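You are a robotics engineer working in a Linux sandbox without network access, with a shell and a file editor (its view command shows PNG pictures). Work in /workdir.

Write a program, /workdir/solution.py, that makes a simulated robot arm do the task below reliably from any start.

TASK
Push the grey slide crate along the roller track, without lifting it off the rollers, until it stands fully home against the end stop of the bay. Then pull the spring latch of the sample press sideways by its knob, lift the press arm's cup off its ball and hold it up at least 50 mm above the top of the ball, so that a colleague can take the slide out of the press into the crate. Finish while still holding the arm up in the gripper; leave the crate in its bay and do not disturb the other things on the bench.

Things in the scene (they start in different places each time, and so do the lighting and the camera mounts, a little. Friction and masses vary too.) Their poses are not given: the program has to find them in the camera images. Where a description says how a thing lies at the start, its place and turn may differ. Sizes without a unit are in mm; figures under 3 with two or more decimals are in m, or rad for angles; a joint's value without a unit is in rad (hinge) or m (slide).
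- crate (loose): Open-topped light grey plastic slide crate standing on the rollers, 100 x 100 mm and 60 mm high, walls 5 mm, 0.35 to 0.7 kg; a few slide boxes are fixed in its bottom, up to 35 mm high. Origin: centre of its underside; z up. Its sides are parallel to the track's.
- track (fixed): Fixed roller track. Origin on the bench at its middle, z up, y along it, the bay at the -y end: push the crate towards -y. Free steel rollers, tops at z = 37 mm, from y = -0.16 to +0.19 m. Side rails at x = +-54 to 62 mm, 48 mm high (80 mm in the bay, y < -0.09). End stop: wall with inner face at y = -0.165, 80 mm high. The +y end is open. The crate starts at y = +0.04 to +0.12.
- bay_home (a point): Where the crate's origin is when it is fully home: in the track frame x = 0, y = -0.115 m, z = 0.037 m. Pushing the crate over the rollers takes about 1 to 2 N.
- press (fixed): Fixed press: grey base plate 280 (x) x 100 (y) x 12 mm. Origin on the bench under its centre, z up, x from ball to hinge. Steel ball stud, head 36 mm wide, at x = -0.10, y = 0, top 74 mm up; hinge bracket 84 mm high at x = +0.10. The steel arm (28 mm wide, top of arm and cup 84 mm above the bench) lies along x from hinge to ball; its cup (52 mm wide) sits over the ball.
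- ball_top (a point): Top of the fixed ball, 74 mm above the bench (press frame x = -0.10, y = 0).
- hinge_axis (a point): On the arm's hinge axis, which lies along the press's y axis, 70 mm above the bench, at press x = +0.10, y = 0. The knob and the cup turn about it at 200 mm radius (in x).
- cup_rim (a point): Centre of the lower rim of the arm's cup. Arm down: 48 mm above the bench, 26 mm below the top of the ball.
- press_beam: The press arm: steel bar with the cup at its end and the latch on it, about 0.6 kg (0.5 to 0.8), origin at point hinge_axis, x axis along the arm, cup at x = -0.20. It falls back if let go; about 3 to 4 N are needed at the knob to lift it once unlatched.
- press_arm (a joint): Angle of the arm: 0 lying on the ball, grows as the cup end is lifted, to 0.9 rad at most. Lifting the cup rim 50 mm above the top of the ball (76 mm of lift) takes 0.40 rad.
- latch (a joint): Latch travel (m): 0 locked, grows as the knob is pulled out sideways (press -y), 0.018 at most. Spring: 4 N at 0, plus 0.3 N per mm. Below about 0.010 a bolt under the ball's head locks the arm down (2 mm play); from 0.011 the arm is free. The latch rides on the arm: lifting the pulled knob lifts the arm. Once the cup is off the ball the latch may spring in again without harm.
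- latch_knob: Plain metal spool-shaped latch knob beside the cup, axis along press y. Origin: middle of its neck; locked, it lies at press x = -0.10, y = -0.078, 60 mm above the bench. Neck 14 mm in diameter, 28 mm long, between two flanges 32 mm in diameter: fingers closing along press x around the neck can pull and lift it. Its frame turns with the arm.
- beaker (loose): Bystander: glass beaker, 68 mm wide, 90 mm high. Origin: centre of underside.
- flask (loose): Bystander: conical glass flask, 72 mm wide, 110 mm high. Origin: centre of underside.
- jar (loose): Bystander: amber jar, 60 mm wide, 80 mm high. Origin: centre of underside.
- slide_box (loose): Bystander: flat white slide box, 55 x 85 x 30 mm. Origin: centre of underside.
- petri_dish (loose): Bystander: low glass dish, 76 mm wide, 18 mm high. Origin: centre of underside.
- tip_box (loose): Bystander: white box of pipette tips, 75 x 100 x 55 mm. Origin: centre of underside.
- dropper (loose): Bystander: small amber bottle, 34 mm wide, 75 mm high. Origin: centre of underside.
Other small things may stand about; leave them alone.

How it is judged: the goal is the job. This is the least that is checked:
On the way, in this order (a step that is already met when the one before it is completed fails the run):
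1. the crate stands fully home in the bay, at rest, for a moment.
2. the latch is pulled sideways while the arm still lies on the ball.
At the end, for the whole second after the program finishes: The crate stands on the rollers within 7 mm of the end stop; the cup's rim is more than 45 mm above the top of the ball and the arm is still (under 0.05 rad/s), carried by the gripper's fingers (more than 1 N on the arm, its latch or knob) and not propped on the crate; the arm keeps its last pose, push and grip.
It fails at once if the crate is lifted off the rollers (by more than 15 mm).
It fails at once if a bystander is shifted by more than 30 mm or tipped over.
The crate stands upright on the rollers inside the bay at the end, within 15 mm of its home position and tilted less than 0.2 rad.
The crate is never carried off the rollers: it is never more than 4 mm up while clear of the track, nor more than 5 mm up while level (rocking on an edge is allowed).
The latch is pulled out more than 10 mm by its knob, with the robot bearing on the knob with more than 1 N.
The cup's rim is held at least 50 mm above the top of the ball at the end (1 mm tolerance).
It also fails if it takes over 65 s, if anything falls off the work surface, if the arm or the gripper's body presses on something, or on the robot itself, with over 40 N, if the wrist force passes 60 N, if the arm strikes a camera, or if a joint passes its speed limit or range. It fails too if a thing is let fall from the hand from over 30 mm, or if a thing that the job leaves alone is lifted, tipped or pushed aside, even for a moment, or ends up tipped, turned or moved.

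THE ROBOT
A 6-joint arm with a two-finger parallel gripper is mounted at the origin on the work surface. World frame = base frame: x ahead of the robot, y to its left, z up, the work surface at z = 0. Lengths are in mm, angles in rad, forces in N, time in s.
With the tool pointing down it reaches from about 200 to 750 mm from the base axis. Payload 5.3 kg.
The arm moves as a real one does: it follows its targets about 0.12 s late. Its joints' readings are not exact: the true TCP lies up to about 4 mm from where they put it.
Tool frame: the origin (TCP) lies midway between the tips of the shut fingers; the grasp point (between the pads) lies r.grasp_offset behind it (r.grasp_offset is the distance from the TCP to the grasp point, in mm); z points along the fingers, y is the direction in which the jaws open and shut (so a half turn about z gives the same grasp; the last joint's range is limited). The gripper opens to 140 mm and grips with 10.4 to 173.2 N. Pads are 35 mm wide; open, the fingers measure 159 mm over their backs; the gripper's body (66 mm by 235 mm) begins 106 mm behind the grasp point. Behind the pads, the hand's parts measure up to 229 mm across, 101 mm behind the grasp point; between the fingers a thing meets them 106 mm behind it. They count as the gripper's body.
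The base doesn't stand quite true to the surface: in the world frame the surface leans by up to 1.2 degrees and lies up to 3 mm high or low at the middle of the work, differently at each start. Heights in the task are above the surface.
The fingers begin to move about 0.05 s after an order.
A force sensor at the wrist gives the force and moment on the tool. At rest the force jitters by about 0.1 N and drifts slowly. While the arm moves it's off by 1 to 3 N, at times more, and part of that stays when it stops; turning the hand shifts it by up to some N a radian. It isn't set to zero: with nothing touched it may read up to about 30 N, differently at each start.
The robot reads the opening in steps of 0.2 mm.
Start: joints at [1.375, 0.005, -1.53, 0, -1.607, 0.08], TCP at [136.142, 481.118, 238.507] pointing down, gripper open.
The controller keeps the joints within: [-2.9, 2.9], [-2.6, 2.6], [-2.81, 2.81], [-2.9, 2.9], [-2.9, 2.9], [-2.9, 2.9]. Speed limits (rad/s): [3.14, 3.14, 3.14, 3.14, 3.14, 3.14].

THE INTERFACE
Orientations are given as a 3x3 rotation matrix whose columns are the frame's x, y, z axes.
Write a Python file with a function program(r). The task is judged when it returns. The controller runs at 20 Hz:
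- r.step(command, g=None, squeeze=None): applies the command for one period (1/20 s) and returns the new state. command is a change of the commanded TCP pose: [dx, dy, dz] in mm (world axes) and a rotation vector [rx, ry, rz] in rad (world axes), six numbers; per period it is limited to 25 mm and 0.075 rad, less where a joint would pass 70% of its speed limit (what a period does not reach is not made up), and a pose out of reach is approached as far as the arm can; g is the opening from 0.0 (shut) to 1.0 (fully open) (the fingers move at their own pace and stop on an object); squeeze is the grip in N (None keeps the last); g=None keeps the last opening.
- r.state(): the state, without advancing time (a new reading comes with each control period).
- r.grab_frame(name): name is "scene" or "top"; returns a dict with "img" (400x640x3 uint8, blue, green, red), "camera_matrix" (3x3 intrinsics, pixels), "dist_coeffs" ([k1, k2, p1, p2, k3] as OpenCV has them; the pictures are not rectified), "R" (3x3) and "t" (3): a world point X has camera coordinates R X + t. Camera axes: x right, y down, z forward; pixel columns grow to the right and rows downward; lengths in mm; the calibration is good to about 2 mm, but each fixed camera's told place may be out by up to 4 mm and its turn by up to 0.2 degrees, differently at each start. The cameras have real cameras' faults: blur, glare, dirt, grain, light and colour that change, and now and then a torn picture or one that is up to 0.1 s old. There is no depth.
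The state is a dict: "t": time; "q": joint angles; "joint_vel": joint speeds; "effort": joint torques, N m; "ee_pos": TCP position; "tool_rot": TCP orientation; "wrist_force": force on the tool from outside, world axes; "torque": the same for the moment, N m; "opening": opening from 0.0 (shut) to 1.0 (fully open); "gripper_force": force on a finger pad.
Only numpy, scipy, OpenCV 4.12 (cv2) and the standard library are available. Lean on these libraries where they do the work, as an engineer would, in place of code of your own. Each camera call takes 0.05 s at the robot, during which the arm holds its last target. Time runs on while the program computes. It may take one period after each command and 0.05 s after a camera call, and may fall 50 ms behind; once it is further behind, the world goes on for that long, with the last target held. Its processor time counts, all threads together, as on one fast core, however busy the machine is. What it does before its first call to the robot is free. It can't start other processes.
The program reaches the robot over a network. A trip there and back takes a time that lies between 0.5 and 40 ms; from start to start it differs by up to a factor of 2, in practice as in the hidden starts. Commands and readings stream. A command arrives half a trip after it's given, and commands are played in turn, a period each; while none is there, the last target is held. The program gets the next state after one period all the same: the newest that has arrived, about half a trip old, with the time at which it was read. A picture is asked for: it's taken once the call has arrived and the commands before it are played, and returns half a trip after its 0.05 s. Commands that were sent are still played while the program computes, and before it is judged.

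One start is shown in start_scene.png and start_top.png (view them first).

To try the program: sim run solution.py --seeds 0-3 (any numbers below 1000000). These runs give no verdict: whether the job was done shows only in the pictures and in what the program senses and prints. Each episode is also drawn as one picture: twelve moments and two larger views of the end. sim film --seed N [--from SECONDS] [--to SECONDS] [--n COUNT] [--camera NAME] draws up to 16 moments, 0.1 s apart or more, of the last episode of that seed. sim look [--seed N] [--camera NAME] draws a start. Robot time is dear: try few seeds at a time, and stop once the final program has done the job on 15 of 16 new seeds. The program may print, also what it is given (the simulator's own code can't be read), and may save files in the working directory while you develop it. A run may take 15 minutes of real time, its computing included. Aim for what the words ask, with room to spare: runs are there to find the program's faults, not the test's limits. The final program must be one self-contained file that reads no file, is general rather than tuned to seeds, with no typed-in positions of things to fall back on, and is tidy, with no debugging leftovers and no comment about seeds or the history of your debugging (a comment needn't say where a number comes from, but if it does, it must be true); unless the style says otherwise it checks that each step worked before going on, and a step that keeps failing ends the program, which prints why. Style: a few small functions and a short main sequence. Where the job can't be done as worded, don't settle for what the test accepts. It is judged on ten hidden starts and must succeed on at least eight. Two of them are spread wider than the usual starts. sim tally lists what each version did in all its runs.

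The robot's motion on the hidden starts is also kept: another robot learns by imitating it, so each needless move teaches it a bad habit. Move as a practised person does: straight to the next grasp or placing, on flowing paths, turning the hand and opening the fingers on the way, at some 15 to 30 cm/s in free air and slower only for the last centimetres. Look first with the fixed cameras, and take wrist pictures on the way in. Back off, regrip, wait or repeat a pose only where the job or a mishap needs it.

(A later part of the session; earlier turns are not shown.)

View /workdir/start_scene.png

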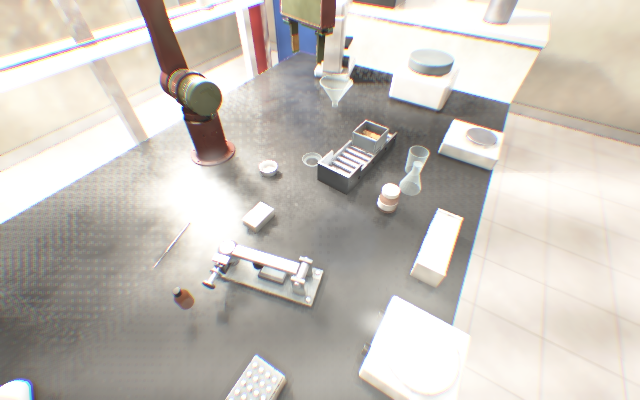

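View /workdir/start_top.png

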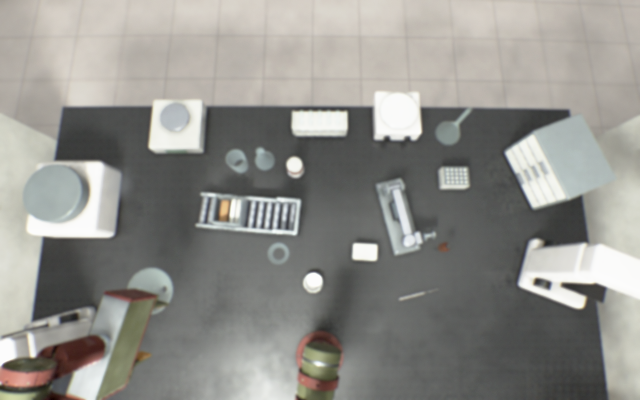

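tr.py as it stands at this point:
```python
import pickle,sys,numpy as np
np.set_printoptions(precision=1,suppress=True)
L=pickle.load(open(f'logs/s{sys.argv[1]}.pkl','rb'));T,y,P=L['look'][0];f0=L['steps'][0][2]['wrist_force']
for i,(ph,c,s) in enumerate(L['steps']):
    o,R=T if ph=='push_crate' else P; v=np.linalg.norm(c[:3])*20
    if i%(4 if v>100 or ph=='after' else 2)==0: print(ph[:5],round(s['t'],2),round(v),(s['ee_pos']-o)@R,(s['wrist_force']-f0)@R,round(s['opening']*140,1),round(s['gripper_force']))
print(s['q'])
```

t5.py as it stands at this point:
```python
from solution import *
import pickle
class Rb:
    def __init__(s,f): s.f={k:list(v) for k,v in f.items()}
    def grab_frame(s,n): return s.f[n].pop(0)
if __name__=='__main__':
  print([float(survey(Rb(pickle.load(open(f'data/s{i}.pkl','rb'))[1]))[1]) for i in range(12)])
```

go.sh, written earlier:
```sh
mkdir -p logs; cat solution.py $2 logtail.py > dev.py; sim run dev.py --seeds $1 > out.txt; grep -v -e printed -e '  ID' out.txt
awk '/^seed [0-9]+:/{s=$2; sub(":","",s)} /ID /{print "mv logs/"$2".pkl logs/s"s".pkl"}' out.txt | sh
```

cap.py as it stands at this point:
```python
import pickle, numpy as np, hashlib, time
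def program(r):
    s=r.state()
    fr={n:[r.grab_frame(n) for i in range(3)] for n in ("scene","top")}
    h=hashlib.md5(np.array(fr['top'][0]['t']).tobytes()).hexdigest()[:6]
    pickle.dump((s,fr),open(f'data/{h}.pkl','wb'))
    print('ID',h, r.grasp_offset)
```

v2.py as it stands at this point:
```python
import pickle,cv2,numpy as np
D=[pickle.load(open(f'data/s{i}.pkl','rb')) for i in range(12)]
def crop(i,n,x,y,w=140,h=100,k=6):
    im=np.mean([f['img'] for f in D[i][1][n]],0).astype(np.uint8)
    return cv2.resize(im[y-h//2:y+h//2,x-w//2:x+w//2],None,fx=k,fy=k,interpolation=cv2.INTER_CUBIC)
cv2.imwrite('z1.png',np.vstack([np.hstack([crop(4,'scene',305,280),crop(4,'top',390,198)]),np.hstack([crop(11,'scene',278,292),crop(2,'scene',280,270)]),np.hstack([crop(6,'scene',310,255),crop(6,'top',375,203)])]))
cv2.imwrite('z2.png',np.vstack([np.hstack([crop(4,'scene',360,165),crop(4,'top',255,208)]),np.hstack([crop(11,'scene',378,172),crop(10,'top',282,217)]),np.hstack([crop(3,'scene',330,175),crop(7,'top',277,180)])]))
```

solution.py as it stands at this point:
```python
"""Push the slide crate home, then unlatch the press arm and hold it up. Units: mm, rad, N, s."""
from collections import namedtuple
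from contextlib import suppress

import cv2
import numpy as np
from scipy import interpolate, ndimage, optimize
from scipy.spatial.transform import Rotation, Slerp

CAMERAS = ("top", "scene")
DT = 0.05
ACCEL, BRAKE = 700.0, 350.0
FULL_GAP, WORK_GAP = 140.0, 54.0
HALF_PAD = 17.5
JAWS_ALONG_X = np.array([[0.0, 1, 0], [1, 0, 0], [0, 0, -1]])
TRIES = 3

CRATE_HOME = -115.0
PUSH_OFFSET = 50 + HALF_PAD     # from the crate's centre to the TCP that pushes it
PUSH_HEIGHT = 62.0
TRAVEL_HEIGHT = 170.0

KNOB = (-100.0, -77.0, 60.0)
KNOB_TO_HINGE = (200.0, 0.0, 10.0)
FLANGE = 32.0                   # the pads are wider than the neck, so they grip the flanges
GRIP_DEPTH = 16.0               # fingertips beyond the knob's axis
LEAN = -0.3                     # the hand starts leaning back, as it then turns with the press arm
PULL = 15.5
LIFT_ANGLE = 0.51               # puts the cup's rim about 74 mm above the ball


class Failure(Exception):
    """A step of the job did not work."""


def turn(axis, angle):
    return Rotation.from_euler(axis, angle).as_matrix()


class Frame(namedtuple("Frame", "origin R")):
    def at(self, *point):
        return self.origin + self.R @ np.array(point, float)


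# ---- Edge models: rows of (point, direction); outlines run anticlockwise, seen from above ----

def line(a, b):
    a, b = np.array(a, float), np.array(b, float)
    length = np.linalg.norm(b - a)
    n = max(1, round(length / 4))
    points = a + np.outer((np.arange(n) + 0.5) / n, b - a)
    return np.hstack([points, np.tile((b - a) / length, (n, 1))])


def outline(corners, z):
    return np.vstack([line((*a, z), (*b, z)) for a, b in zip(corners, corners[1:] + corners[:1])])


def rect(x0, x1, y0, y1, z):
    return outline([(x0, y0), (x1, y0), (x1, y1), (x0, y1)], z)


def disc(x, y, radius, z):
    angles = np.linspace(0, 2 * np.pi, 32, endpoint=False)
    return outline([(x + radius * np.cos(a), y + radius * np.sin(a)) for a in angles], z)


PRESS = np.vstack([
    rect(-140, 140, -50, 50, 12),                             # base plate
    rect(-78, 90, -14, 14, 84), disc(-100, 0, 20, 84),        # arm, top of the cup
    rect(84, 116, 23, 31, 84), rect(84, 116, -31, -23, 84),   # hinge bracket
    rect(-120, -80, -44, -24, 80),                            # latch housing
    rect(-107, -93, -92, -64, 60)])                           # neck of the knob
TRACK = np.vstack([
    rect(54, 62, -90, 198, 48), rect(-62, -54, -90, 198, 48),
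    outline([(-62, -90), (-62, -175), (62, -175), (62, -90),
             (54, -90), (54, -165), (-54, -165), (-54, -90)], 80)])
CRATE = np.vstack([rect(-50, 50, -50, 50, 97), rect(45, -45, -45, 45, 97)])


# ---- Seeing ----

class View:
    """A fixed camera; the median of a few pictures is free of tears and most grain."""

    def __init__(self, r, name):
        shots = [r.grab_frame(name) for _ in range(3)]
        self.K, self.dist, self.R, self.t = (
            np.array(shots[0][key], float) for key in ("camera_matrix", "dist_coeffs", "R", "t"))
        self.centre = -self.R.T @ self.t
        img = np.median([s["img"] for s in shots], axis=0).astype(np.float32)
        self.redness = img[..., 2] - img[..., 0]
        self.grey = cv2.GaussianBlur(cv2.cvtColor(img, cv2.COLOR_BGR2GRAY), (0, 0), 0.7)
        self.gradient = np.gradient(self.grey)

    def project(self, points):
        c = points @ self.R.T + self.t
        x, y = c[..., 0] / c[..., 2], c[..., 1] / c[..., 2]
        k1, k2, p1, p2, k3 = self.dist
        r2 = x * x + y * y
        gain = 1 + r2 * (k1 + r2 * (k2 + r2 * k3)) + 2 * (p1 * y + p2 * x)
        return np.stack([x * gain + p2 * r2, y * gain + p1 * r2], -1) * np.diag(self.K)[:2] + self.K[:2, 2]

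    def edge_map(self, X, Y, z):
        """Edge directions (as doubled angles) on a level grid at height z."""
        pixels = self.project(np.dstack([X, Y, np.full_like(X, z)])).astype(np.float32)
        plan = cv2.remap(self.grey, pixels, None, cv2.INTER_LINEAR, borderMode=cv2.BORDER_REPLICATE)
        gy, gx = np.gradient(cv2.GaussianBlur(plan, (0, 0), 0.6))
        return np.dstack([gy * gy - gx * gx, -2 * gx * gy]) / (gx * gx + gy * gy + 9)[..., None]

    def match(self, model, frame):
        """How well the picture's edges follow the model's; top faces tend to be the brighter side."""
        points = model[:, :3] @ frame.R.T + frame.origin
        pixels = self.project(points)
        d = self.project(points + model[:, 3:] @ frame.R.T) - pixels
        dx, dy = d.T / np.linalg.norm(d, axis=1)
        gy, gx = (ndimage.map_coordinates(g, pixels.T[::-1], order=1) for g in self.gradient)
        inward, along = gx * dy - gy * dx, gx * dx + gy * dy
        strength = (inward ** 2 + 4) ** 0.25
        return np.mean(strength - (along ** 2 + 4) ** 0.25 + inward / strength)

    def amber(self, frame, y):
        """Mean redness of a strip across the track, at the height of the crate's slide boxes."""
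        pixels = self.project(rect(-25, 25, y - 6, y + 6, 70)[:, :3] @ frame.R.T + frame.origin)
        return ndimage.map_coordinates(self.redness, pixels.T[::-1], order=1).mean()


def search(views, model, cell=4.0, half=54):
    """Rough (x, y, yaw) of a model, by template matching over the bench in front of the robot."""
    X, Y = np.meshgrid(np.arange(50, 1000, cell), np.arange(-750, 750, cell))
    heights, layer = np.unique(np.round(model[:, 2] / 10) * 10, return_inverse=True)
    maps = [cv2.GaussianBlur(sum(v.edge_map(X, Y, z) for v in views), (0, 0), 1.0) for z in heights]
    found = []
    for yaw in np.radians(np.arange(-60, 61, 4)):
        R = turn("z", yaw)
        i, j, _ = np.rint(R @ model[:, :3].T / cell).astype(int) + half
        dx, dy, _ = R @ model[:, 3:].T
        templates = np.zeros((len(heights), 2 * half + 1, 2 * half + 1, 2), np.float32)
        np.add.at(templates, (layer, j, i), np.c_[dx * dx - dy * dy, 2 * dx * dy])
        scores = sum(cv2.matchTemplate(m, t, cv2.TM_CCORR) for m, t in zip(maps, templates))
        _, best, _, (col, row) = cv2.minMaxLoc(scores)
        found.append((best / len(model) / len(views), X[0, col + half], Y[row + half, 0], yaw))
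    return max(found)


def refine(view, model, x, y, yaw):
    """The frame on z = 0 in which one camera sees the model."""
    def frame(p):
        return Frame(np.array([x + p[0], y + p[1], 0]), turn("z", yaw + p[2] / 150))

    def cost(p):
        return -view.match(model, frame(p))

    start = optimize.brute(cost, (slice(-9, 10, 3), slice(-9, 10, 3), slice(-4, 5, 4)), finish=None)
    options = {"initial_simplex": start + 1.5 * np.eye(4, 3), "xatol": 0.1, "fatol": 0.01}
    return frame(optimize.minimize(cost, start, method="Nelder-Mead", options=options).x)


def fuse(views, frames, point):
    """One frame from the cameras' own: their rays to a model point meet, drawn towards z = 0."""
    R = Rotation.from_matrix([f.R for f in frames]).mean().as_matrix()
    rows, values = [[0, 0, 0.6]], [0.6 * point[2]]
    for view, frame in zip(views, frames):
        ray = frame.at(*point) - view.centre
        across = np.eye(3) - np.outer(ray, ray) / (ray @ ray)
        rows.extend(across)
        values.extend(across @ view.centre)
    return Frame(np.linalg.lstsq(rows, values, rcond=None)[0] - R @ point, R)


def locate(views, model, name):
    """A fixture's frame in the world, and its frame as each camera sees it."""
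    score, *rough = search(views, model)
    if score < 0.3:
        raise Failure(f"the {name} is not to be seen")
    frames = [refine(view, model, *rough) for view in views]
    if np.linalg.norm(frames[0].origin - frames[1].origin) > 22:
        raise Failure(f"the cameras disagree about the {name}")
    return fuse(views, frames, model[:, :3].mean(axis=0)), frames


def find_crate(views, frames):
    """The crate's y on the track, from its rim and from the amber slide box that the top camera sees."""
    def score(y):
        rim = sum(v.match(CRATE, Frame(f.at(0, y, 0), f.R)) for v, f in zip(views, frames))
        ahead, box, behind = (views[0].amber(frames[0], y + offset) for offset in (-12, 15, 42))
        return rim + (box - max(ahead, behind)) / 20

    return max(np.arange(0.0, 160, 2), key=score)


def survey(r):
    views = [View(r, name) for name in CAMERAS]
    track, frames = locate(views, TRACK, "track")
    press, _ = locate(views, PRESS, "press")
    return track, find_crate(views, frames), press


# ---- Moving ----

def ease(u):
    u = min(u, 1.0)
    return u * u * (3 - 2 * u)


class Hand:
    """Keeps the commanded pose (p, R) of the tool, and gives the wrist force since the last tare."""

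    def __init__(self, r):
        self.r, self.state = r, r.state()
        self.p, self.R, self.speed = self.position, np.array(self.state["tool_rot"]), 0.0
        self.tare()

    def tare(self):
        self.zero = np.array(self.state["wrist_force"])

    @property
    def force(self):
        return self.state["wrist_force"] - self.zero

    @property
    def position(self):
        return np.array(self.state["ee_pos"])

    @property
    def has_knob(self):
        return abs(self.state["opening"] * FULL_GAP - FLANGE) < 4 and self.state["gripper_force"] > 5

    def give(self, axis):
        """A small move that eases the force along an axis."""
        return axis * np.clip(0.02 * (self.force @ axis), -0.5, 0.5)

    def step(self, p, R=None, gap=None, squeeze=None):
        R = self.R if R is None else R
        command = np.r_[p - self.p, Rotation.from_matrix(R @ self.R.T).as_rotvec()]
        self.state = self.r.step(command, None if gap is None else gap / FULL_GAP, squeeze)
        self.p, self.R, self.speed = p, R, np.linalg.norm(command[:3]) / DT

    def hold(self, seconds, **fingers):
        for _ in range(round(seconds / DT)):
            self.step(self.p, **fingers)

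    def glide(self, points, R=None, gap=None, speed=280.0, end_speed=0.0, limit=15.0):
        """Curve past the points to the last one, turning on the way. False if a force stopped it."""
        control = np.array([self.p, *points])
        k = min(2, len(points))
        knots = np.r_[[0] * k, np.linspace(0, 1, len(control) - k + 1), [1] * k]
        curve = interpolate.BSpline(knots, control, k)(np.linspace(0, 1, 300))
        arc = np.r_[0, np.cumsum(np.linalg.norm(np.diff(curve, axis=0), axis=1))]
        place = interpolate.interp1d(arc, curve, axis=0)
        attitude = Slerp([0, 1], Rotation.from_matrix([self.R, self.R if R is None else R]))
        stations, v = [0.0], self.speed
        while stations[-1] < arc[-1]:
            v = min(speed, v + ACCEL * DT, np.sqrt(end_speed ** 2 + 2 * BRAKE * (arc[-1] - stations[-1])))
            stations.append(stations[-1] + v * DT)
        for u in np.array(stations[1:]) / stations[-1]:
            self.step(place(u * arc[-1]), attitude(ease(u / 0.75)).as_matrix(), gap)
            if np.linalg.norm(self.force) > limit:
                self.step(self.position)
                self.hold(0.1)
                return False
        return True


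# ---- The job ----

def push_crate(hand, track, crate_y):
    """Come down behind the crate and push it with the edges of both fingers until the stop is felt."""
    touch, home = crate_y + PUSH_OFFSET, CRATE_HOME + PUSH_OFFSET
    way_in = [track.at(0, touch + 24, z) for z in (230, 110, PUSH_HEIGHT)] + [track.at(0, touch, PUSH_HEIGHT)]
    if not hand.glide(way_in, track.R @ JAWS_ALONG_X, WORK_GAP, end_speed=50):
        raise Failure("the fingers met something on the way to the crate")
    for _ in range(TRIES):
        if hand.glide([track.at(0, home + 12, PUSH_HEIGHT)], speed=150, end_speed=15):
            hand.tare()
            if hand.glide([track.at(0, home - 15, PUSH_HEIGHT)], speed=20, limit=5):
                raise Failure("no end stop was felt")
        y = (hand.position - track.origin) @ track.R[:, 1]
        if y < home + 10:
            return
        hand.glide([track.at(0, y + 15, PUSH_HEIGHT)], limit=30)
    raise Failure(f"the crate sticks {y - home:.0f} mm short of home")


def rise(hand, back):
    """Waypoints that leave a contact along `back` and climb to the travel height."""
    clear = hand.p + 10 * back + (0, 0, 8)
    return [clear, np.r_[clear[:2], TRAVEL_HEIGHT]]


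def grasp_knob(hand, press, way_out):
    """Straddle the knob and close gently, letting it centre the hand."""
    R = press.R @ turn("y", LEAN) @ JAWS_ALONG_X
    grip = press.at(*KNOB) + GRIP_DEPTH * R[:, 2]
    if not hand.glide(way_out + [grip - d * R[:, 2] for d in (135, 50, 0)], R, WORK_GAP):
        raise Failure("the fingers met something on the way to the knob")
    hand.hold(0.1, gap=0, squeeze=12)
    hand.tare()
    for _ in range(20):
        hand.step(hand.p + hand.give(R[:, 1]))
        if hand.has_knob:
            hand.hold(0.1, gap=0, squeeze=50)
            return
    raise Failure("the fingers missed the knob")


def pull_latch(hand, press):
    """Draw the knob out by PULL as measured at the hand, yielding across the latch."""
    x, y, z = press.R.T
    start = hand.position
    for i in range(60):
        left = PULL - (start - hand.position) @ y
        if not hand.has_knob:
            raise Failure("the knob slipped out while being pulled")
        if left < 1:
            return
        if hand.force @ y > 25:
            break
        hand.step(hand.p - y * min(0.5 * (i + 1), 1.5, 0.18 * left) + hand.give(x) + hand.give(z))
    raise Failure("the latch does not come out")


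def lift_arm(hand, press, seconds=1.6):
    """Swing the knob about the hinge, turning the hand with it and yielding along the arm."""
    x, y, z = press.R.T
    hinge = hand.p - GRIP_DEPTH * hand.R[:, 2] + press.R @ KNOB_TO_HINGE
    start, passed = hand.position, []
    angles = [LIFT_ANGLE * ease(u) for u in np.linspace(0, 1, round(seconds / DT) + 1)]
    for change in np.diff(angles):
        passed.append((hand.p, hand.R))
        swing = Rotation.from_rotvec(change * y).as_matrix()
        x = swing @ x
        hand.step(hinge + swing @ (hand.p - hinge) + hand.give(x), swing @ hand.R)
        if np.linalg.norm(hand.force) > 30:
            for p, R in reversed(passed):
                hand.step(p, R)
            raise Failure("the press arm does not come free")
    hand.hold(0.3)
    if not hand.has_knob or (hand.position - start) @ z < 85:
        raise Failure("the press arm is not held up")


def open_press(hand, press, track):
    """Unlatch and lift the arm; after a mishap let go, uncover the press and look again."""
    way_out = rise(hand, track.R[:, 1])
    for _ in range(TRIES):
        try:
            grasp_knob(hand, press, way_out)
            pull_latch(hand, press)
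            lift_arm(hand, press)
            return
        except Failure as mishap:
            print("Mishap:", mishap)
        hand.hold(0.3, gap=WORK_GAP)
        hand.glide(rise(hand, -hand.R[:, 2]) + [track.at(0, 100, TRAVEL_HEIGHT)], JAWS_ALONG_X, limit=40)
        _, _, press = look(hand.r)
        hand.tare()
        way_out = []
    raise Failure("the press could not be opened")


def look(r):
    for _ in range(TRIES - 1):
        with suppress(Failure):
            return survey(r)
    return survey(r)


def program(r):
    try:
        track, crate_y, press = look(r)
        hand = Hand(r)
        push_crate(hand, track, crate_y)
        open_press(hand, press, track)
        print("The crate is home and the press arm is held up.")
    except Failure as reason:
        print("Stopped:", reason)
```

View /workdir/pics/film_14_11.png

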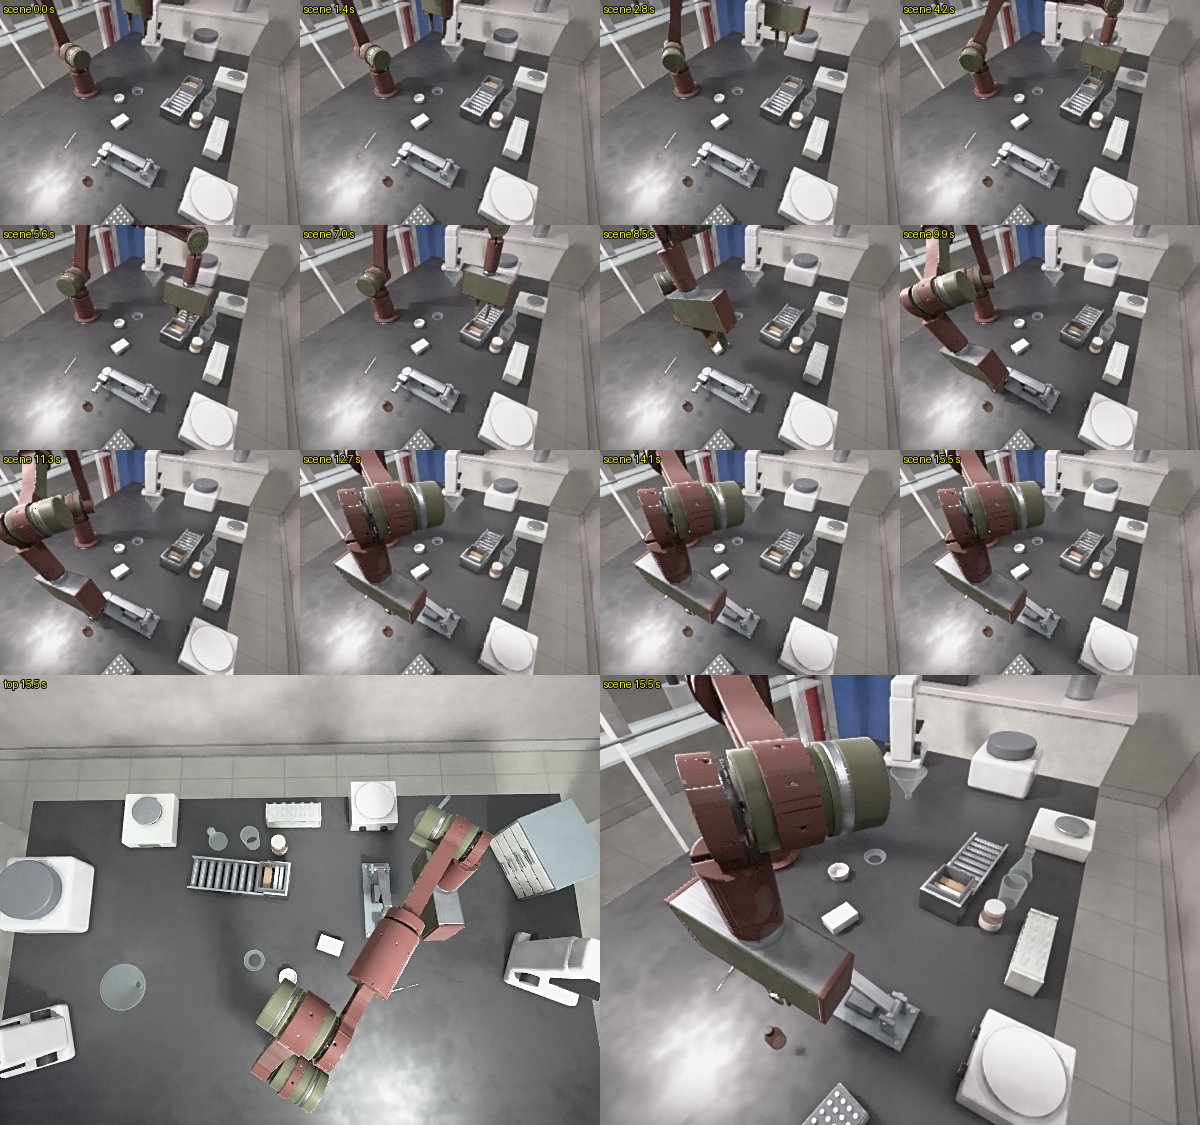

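```bash
cd /workdir; python3 - <<'E'
import pickle,numpy as np
from scipy.optimize import least_squares
S=[s for _,_,s in pickle.load(open('logs/s11.pkl','rb'))['steps']]
def f(L): 
    w=np.array([s['ee_pos']-L[0]*s['tool_rot'][:,2] for s in S]); return np.arctan2(w[:,1],w[:,0])-[s['q'][0] for s in S]
o=least_squares(f,[300]);print(o.x,abs(o.fun).max(),min(s['q'][5] for s in S),min(s['q'][0] for s in S))
s=open('solution.py').read()
def rep(a,b):
    global s
    assert s.count(a)==1,a
    s=s.replace(a,b)
rep("140.0, 54.0","140.0, 58.0")
rep("HALF_PAD = 17.5\n",f"HALF_PAD = 17.5\nWRIST_TO_TCP = {round(o.x[0],-1)}\n")
rep('''        attitude = Slerp([0, 1], Rotation.from_matrix([self.R, self.R if R is None else R]))
''','''        ends = Rotation.from_matrix([self.R, self.R if R is None else R])
        attitude = Slerp([0, 1], ends)
        angle = (ends[1] * ends[0].inv()).magnitude()
        speed = min(speed, 0.7 * arc[-1] / max(angle, 1e-6))     # keeps the turn under 1.4 rad/s
''')
rep('''                self.step(self.position)
''','''                self.relax()
''')
rep('''    def glide(''','''    def relax(self, **fingers):
        """Stop pressing on whatever has deflected the hand."""
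        self.step(self.position, np.array(self.state["tool_rot"]), **fingers)

    def glide(''')
rep('''def push_crate(hand, track, crate_y):''','''def choose_jaws(press):
    """The hand's attitude for the whole job: half a turn round only if the last joint needs it."""
    wrist = press.at(*KNOB) + WRIST_TO_TCP * np.sin(LEAN) * press.R[:, 0]
    last_joint = np.arctan2(wrist[1], wrist[0]) - np.arctan2(press.R[1, 0], press.R[0, 0]) - np.pi / 2
    return JAWS_ALONG_X if last_joint > -2.78 else turn("z", np.pi) @ JAWS_ALONG_X


def push_crate(hand, jaws, track, crate_y):''')
rep("track.R @ JAWS_ALONG_X","track.R @ jaws")
rep("def grasp_knob(hand, press","def grasp_knob(hand, jaws, press")
rep("    grasp_knob(hand, press","    grasp_knob(hand, jaws, press")
rep('LEAN) @ JAWS_ALONG_X','LEAN) @ jaws')
rep("def open_press(hand, press","def open_press(hand, jaws, press")
rep("TRAVEL_HEIGHT)], JAWS_ALONG_X,","TRAVEL_HEIGHT)],")
rep('''        hand = Hand(r)
        push_crate(hand, track, crate_y)
        open_press(hand, press, track)''','''        hand, jaws = Hand(r), choose_jaws(press)
        push_crate(hand, jaws, track, crate_y)
        open_press(hand, jaws, press, track)''')
rep('''    hand.hold(0.1, gap=0, squeeze=12)
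    hand.tare()
    for _ in range(20):
        hand.step(hand.p + hand.give(R[:, 1]))
        if hand.has_knob:
            hand.hold(0.1, gap=0, squeeze=50)
''','''    hand.tare()
    for gap in np.arange(WORK_GAP, 0, -2.5):
        hand.step(hand.p + 2 * hand.give(R[:, 1]), gap=gap, squeeze=15)
        if hand.has_knob:
            hand.relax(gap=0, squeeze=50)
            hand.hold(0.1)
''')
rep("FLANGE) < 4","FLANGE + 2) < 2.5")
rep('''        return abs(self.state["opening"] * FULL_GAP - FLANGE + 2) < 2.5 and self.state["gripper_force"] > 5''','''        gap = self.state["opening"] * FULL_GAP
        return FLANGE - 4 < gap < FLANGE + 1 and self.state["gripper_force"] > 5''')
open('solution.py','w').write(s)
E
cat > sm.py <<'E'
import pickle,sys,numpy as np
np.set_printoptions(precision=1,suppress=True)
for n in sys.argv[1:]:
    L=pickle.load(open(f'logs/s{n}.pkl','rb'));T,y,P=L['look'][0];f0=L['steps'][0][2]['wrist_force']
    S=lambda p:[s for q,c,s in L['steps'] if q.startswith(p)]
    loc=lambda s,F:(s['ee_pos']-F[0])@F[1]
    try:
      g,p,l,a=S('grasp')[-1],S('pull')[-1],S('lift')[-1],S('after')[-1]
      low=[loc(g,P)[1]-loc(s,P)[1] for s in S('lift') if loc(s,P)[2]-loc(g,P)[2]<30]
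      print(n,'home',loc(S('push')[-1],T)[1].round(1),'grip',loc(g,P)-[-95.3,-77,44.7],'pull',np.array([min(low),max(low)]),'Fy',((a['wrist_force']-f0)@P[1])[1].round(1),'lift',(loc(a,P)-loc(g,P))[2].round(1),'drift',np.linalg.norm(a['ee_pos']-l['ee_pos']).round(2),'gap',round(a['opening']*140,1),'F',np.array([max(np.linalg.norm(s['wrist_force']-f0) for s in S(k)) for k in('push','grasp','pull','lift')]),'q6',max(abs(s['q'][5]) for s in S('')).round(2),'t',round(l['t'],1))
    except IndexError: print(n,'incomplete')
E
sh go.sh 8-11; python3 sm.py 8 9 10 11; python3 tr.py 11 | tail -45 | head -25
```

```text
[277.06273465] 0.08538674250497724 -2.5379908447631623 -0.8511339684488102
seed 8: ran (14.87 s, 0.88 s of it while the program computed)
  peaks (forces smoothed over 0.04 s; joint_speed as a share of its limit): {'wrist_N': 24.0, 'joint_speed': 0.31}
    The crate is home and the press arm is held up.
seed 9: ran (15.21 s, 0.92 s of it while the program computed)
  peaks (forces smoothed over 0.04 s; joint_speed as a share of its limit): {'wrist_N': 17.65, 'joint_speed': 0.29}
    The crate is home and the press arm is held up.
seed 10: ran (14.45 s, 0.89 s of it while the program computed)
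  peaks (forces smoothed over 0.04 s; joint_speed as a share of its limit): {'wrist_N': 18.37, 'joint_speed': 0.28}
    The crate is home and the press arm is held up.
seed 11: ran (16.05 s, 0.89 s of it while the program computed)
  peaks (forces smoothed over 0.04 s; joint_speed as a share of its limit): {'wrist_N': 23.4, 'joint_speed': 0.28}
    The crate is home and the press arm is held up.
seed 8 drawn, picture: /workdir/pics/film_18_8.png
seed 9 drawn, picture: /workdir/pics/film_18_9.png
seed 10 drawn, picture: /workdir/pics/film_18_10.png
seed 11 drawn, picture: /workdir/pics/film_18_11.png
4 run
8 home -47.4 grip [0.5 0.3 0.6] pull [13.6 14.9] Fy 8.3 lift 97.0 drift 0.05 gap 30.5 F [ 9.8  5.3 25.4 10.5] q6 2.34 t 12.2
9 home -49.2 grip [1.9 0.2 1.1] pull [13.8 15.1] Fy 8.1 lift 96.0 drift 0.04 gap 30.7 F [11.1 10.  17.8 11.8] q6 1.87 t 12.5
10 home -49.0 grip [2.4 0.2 1.2] pull [14.2 15.3] Fy 7.9 lift 96.2 drift 0.03 gap 30.7 F [ 9.3 10.3 18.8 10. ] q6 2.0 t 11.8
11 home -46.2 grip [5.  0.1 1.8] pull [13.9 14.9] Fy 8.9 lift 97.4 drift 0.06 gap 30.7 F [ 7.7 20.8 24.1  9.9] q6 2.54 t 13.4
grasp 9.59 66 [-98.4 -79.8  65.1] [ 0.1 -0.1 -0.2] 57.9 0
grasp 9.69 22 [-96.3 -78.6  54.5] [ 0.2 -0.1 -1. ] 57.9 0
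grasp 9.79 0 [-95.4 -77.6  48.6] [ 0.1 -0.1 -0.4] 57.9 0
grasp 9.89 0 [-95.2 -77.2  46.6] [-0.5 -0.1  0.2] 54.4 0
grasp 9.99 0 [-95.1 -77.   45.9] [-0.4  0.   0.3] 49.5 0
grasp 10.09 0 [-95.1 -76.9  45.6] [-0.2  0.   0.7] 44.6 0
grasp 10.19 0 [-94.4 -76.9  45.7] [6.9 1.  3.1] 39.6 3
grasp 10.29 9 [-92.3 -76.9  46.1] [15.  -1.   7.1] 34.7 8
grasp 10.39 59 [-90.6 -76.9  46.4] [14.6 -4.7 10.8] 30.7 50
grasp 10.49 0 [-90.3 -76.9  46.5] [ 5.8 -4.4 11.4] 30.7 50
pull_ 10.59 21 [-90.3 -76.9  46.5] [ 4.6 -4.4 11.4] 30.7 50
pull_ 10.69 30 [-90.1 -77.   46.4] [-1.9  3.5 15.6] 30.7 50
pull_ 10.79 32 [-89.8 -78.5  46.2] [-12.3   4.6  20.3] 30.7 50
pull_ 10.89 31 [-90.  -80.9  46.4] [-6.4  5.1 14.2] 30.7 50
pull_ 10.99 31 [-90.  -83.   46.5] [-4.1  6.  10.8] 30.7 50
pull_ 11.09 30 [-90.1 -85.3  46.6] [-2.7  6.1  8.2] 30.7 50
pull_ 11.19 22 [-90.1 -87.6  46.6] [-1.4  7.2  6.3] 30.7 50
pull_ 11.29 14 [-90.2 -89.6  46.7] [-0.2  7.5  5.2] 30.7 50
pull_ 11.39 8 [-90.2 -90.9  46.7] [-0.   7.9  4.3] 30.7 50
pull_ 11.49 4 [-90.2 -91.6  46.7] [0.5 8.1 3.3] 30.7 50
lift_ 11.59 17 [-90.2 -91.8  46.8] [0.3 8.2 1.3] 30.7 50
lift_ 11.69 37 [-90.3 -91.1  47.3] [-0.2  7.9 -4. ] 30.7 50
lift_ 11.79 53 [-90.8 -91.1  49.8] [ 2.6  7.8 -3.5] 30.7 50
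lift_ 11.89 67 [-91.3 -91.5  54.5] [ 1.9  8.  -3.5] 30.7 50
lift_ 11.99 78 [-91.7 -91.6  60.4] [ 1.3  9.2 -3.4] 30.7 50
```

```bash
cd /workdir; sed -i 's/last_joint > -2.78/last_joint > -2.65/; s/min(0.5 \* (i + 1), 1.5, 0.18 \* left)/min(0.2 * (i + 1), 1.5, 0.2 * left)/' solution.py
cat > f1.py <<'E'

choose_jaws=lambda p: turn("z", np.pi) @ JAWS_ALONG_X
_g=grasp_knob; _n=[0]
def grasp_knob(h,j,p,w):
    global PULL
    _n[0]+=1
    PULL=6 if _n[0]==2 else 15.5
    return _g(h,j,Frame(p.origin+[0,0,40],p.R) if _n[0]==1 else p,w)
E
sh go.sh 1 f1.py; python3 sm.py 1
cat > cap.py <<'E'
import pickle, numpy as np, hashlib
def program(r):
    fr={n:[r.grab_frame(n) for i in range(3)] for n in ("top","scene")}
    h=hashlib.md5(np.array(fr['top'][0]['t']).tobytes()).hexdigest()[:6]
    pickle.dump((None,fr),open(f'data/{h}.pkl','wb')); print('ID',h)
E
sim run cap.py --seeds 12-41 | awk '/^seed [0-9]+:/{s=$2; sub(":","",s)} /ID /{print "mv data/"$2".pkl data/s"s".pkl"}' | sh
cat > t6.py <<'E'
from t5 import *
np.set_printoptions(precision=1,suppress=True)
yaw=lambda f:round(np.arctan2(f.R[1,0],f.R[0,0]),3); tiles=[]
for i in range(12,42):
    f=pickle.load(open(f'data/s{i}.pkl','rb'))[1]; r=Rb(f); V=[View(r,n) for n in CAMERAS]; o=[]
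    for M in(PRESS,TRACK):
        sc,*c=search(V,M); F=[refine(v,M,*c) for v in V]; G=fuse(V,F,M[:,:3].mean(0))
        o+=[round(sc,2),G.origin.round(),yaw(G),(F[1].origin-F[0].origin)[:2],round(yaw(F[0])-yaw(F[1]),3),np.array([v.match(M,g) for v,g in zip(V,F)]),'|']
    y=find_crate(V,F); print(i,*o,y)
    p=V[1].project((CRATE[:100,:3]+[0,y,0])@F[1].R.T+F[1].origin); c0=p.mean(0).astype(int)-[30,25]
    im=cv2.resize(f['scene'][0]['img'][c0[1]:c0[1]+50,c0[0]:c0[0]+60],None,fx=4,fy=4,interpolation=cv2.INTER_CUBIC)
    for q in ((p-c0+.5)*4).astype(int): cv2.circle(im,tuple(map(int,q)),0,(0,0,255),-1)
    tiles.append(im)
cv2.imwrite('o1.png',np.vstack([np.hstack(tiles[i:i+6]) for i in range(0,30,6)]))
E
python3 t6.py
```

View /workdir/o1.png

```text
seed 1: ran (36.46 s, 2.38 s of it while the program computed)
  peaks (forces smoothed over 0.04 s; joint_speed as a share of its limit): {'wrist_N': 43.82, 'joint_speed': 0.37}
    Mishap: the fingers missed the knob
    Mishap: the press arm does not come free
    The crate is home and the press arm is held up.
seed 1 drawn, picture: /workdir/pics/film_19_1.png
1 run
1 home -55.7 grip [5.2 0.  2. ] pull [ 3.6 15.2] Fy 8.8 lift 96.8 drift 0.02 gap 30.3 F [14.8 21.1 19.8 48. ] q6 2.35 t 33.8
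12 0.51 [571. -53.  -2.] 0.024 [ 1.8 -4.5] -0.008 [6.7 6.6] | 0.49 [523. 316.  -3.] -0.082 [ 3.1 -5.5] 0.0 [7.  3.6] | 58.0
13 0.51 [ 558. -127.    0.] 0.183 [-3.7 -2.4] 0.009 [5.7 6.6] | 0.62 [496. 221.   2.] -0.058 [-5.3  0.8] -0.007 [6.3 9.8] | 120.0
14 0.53 [ 561. -202.   -0.] -0.263 [-0. -0.] -0.012 [5.6 8.4] | 0.53 [437. 133.  -0.] 0.088 [1.4 0.9] 0.002 [6.1 3.4] | 86.0
15 0.45 [ 535. -202.   -5.] 0.205 [ 3.6 -8.5] 0.002 [4.9 5.6] | 0.47 [627. 229.  -1.] -0.111 [ 1.3 -1.9] -0.011 [5.6 2.9] | 54.0
16 0.44 [ 542. -215.    2.] 0.112 [3.  6.8] 0.011 [6.2 6.6] | 0.55 [648. 251.  -0.] -0.039 [4.2 2.2] 0.001 [5.3 3. ] | 44.0
17 0.5 [ 525. -345.   -7.] 0.059 [ 8.8 -8.7] -0.008 [5.5 8.1] | 0.66 [559. 242.  -1.] -0.03 [ 3.8 -0.5] -0.008 [7.8 7.4] | 74.0
18 0.52 [ 571. -307.   -1.] 0.136 [ 1.6 -1.5] -0.011 [5.1 7.9] | 0.51 [431. 270.  -1.] -0.1 [ 4.2 -0.3] -0.001 [6.1 2.6] | 86.0
19 0.48 [ 590. -105.   -0.] -0.041 [-4.7 -3.9] 0.003 [5.8 7.6] | 0.54 [571. 204.   2.] -0.104 [-5.8  0.2] -0.007 [5.9 7.4] | 100.0
20 0.52 [ 581. -207.    1.] -0.137 [0.5 2.3] -0.005 [6.1 7.1] | 0.58 [463.  85.  -2.] 0.002 [ 3.6 -2.2] 0.008 [7.1 4.1] | 44.0
21 0.5 [ 528. -302.    2.] 0.098 [-6.2 -1. ] 0.006 [6.1 5.3] | 0.51 [570. 164.   1.] -0.102 [-4.8 -0.1] -0.001 [6.  3.5] | 122.0
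22 0.56 [ 511. -281.    1.] -0.272 [-1.3  1.7] 0.003 [6.  8.1] | 0.59 [561. 234.   1.] 0.034 [0.7 2.5] -0.001 [6.3 6.4] | 120.0
23 0.46 [ 544. -198.    4.] -0.099 [-3.6  8.1] -0.012 [5.5 8. ] | 0.6 [528. 163.   3.] -0.097 [-1.5  6.8] 0.001 [7.2 7.6] | 112.0
24 0.48 [ 531. -263.   -6.] -0.053 [ 5.1 -9.7] -0.006 [4.9 8.1] | 0.61 [469. 104.  -4.] 0.004 [ 2.9 -8.6] -0.014 [6.2 9. ] | 92.0
25 0.46 [ 561. -298.   -3.] 0.243 [ 2.2 -6. ] 0.014 [4.4 6.2] | 0.54 [512.  90.  -4.] -0.032 [ 6.2 -5.8] 0.006 [6.6 5. ] | 56.0
26 0.48 [ 625. -159.   -2.] -0.102 [7.2 1. ] 0.0 [6.2 6.8] | 0.6 [580. 234.  -2.] 0.053 [6.2 0.1] -0.015 [6.6 4.9] | 84.0
27 0.56 [ 487. -219.    1.] -0.192 [0.2 3.2] -0.008 [6.7 9.4] | 0.63 [464. 102.   2.] -0.036 [-2.4  3.2] -0.011 [7.5 7.5] | 108.0
28 0.5 [ 592. -216.    1.] 0.19 [-0.6  1.1] -0.002 [4.7 7.7] | 0.53 [444. 264.  -0.] -0.109 [3.8 2.6] 0.0 [5.4 5.2] | 68.0
29 0.53 [ 531. -254.   -1.] 0.07 [ 2.5 -1.5] 0.014 [5.7 5.8] | 0.51 [425. 300.  -5.] -0.059 [11.6 -4.9] 0.01 [7.1 5.1] | 40.0
30 0.55 [ 575. -221.   -1.] 0.086 [3.8 0.6] 0.001 [6.2 7.9] | 0.58 [610. 269.  -3.] 0.019 [ 6.8 -3.3] 0.002 [5.8 4.3] | 108.0
31 0.53 [ 626. -214.    3.] 0.29 [-8.3  1.2] -0.018 [6.6 7.8] | 0.64 [582.  69.   3.] -0.01 [-9.   1.3] -0.006 [6.7 7.1] | 48.0
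32 0.49 [ 577. -247.   -1.] 0.024 [-3.1 -4.5] -0.003 [4.  8.6] | 0.7 [459. 325.  -0.] -0.044 [-2.4 -3.5] -0.002 [8.1 9.7] | 122.0
33 0.57 [ 565. -127.   -1.] -0.282 [ 1.4 -0.7] 0.014 [6.8 9.1] | 0.58 [581. 196.  -1.] -0.06 [ 2.9 -1.6] 0.001 [7.3 7.3] | 72.0
34 0.49 [ 541. -189.   -1.] 0.103 [2.4 0.6] 0.005 [6.  6.5] | 0.61 [498. 311.   1.] 0.039 [1.8 3.4] -0.004 [6.7 5. ] | 106.0
35 0.55 [ 605. -235.   -3.] -0.205 [ 2.3 -5.9] 0.004 [6.6 8.9] | 0.57 [440. 161.  -1.] 0.107 [ 1.4 -2.3] -0.002 [6.8 5.9] | 44.0
36 0.53 [ 591. -258.    1.] -0.061 [1.  3.5] 0.009 [5.6 9. ] | 0.63 [557. 152.   0.] -0.025 [3.  3.3] 0.004 [7.3 6.6] | 86.0
37 0.47 [ 532. -363.    1.] 0.116 [-0.3  2.9] 0.0 [6.  5.5] | 0.63 [612. 265.  -3.] 0.05 [ 6.9 -1.7] 0.002 [5.9 8.9] | 74.0
38 0.53 [ 530. -286.   -0.] -0.259 [-4.4 -4.4] -0.015 [6.5 6.3] | 0.57 [449.  87.  -2.] 0.029 [-0.8 -7.3] 0.006 [6.2 5.5] | 42.0
39 0.44 [ 579. -135.   -1.] 0.097 [4.  1.2] -0.014 [4.6 6. ] | 0.52 [582. 152.   2.] -0.047 [3.3 8.3] -0.008 [5.  3.8] | 110.0
40 0.46 [ 524. -264.    1.] -0.238 [5.9 7.1] 0.007 [5.9 7.2] | 0.56 [458. 102.   2.] -0.107 [ 5.7 10. ] 0.009 [7.3 9.3] | 118.0
41 0.52 [ 546. -217.    1.] 0.21 [-1.3  2.4] 0.002 [5.  8.1] | 0.56 [525. 196.  -0.] 0.075 [4.4 3.3] 0.01 [6.2 6.2] | 68.0
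```

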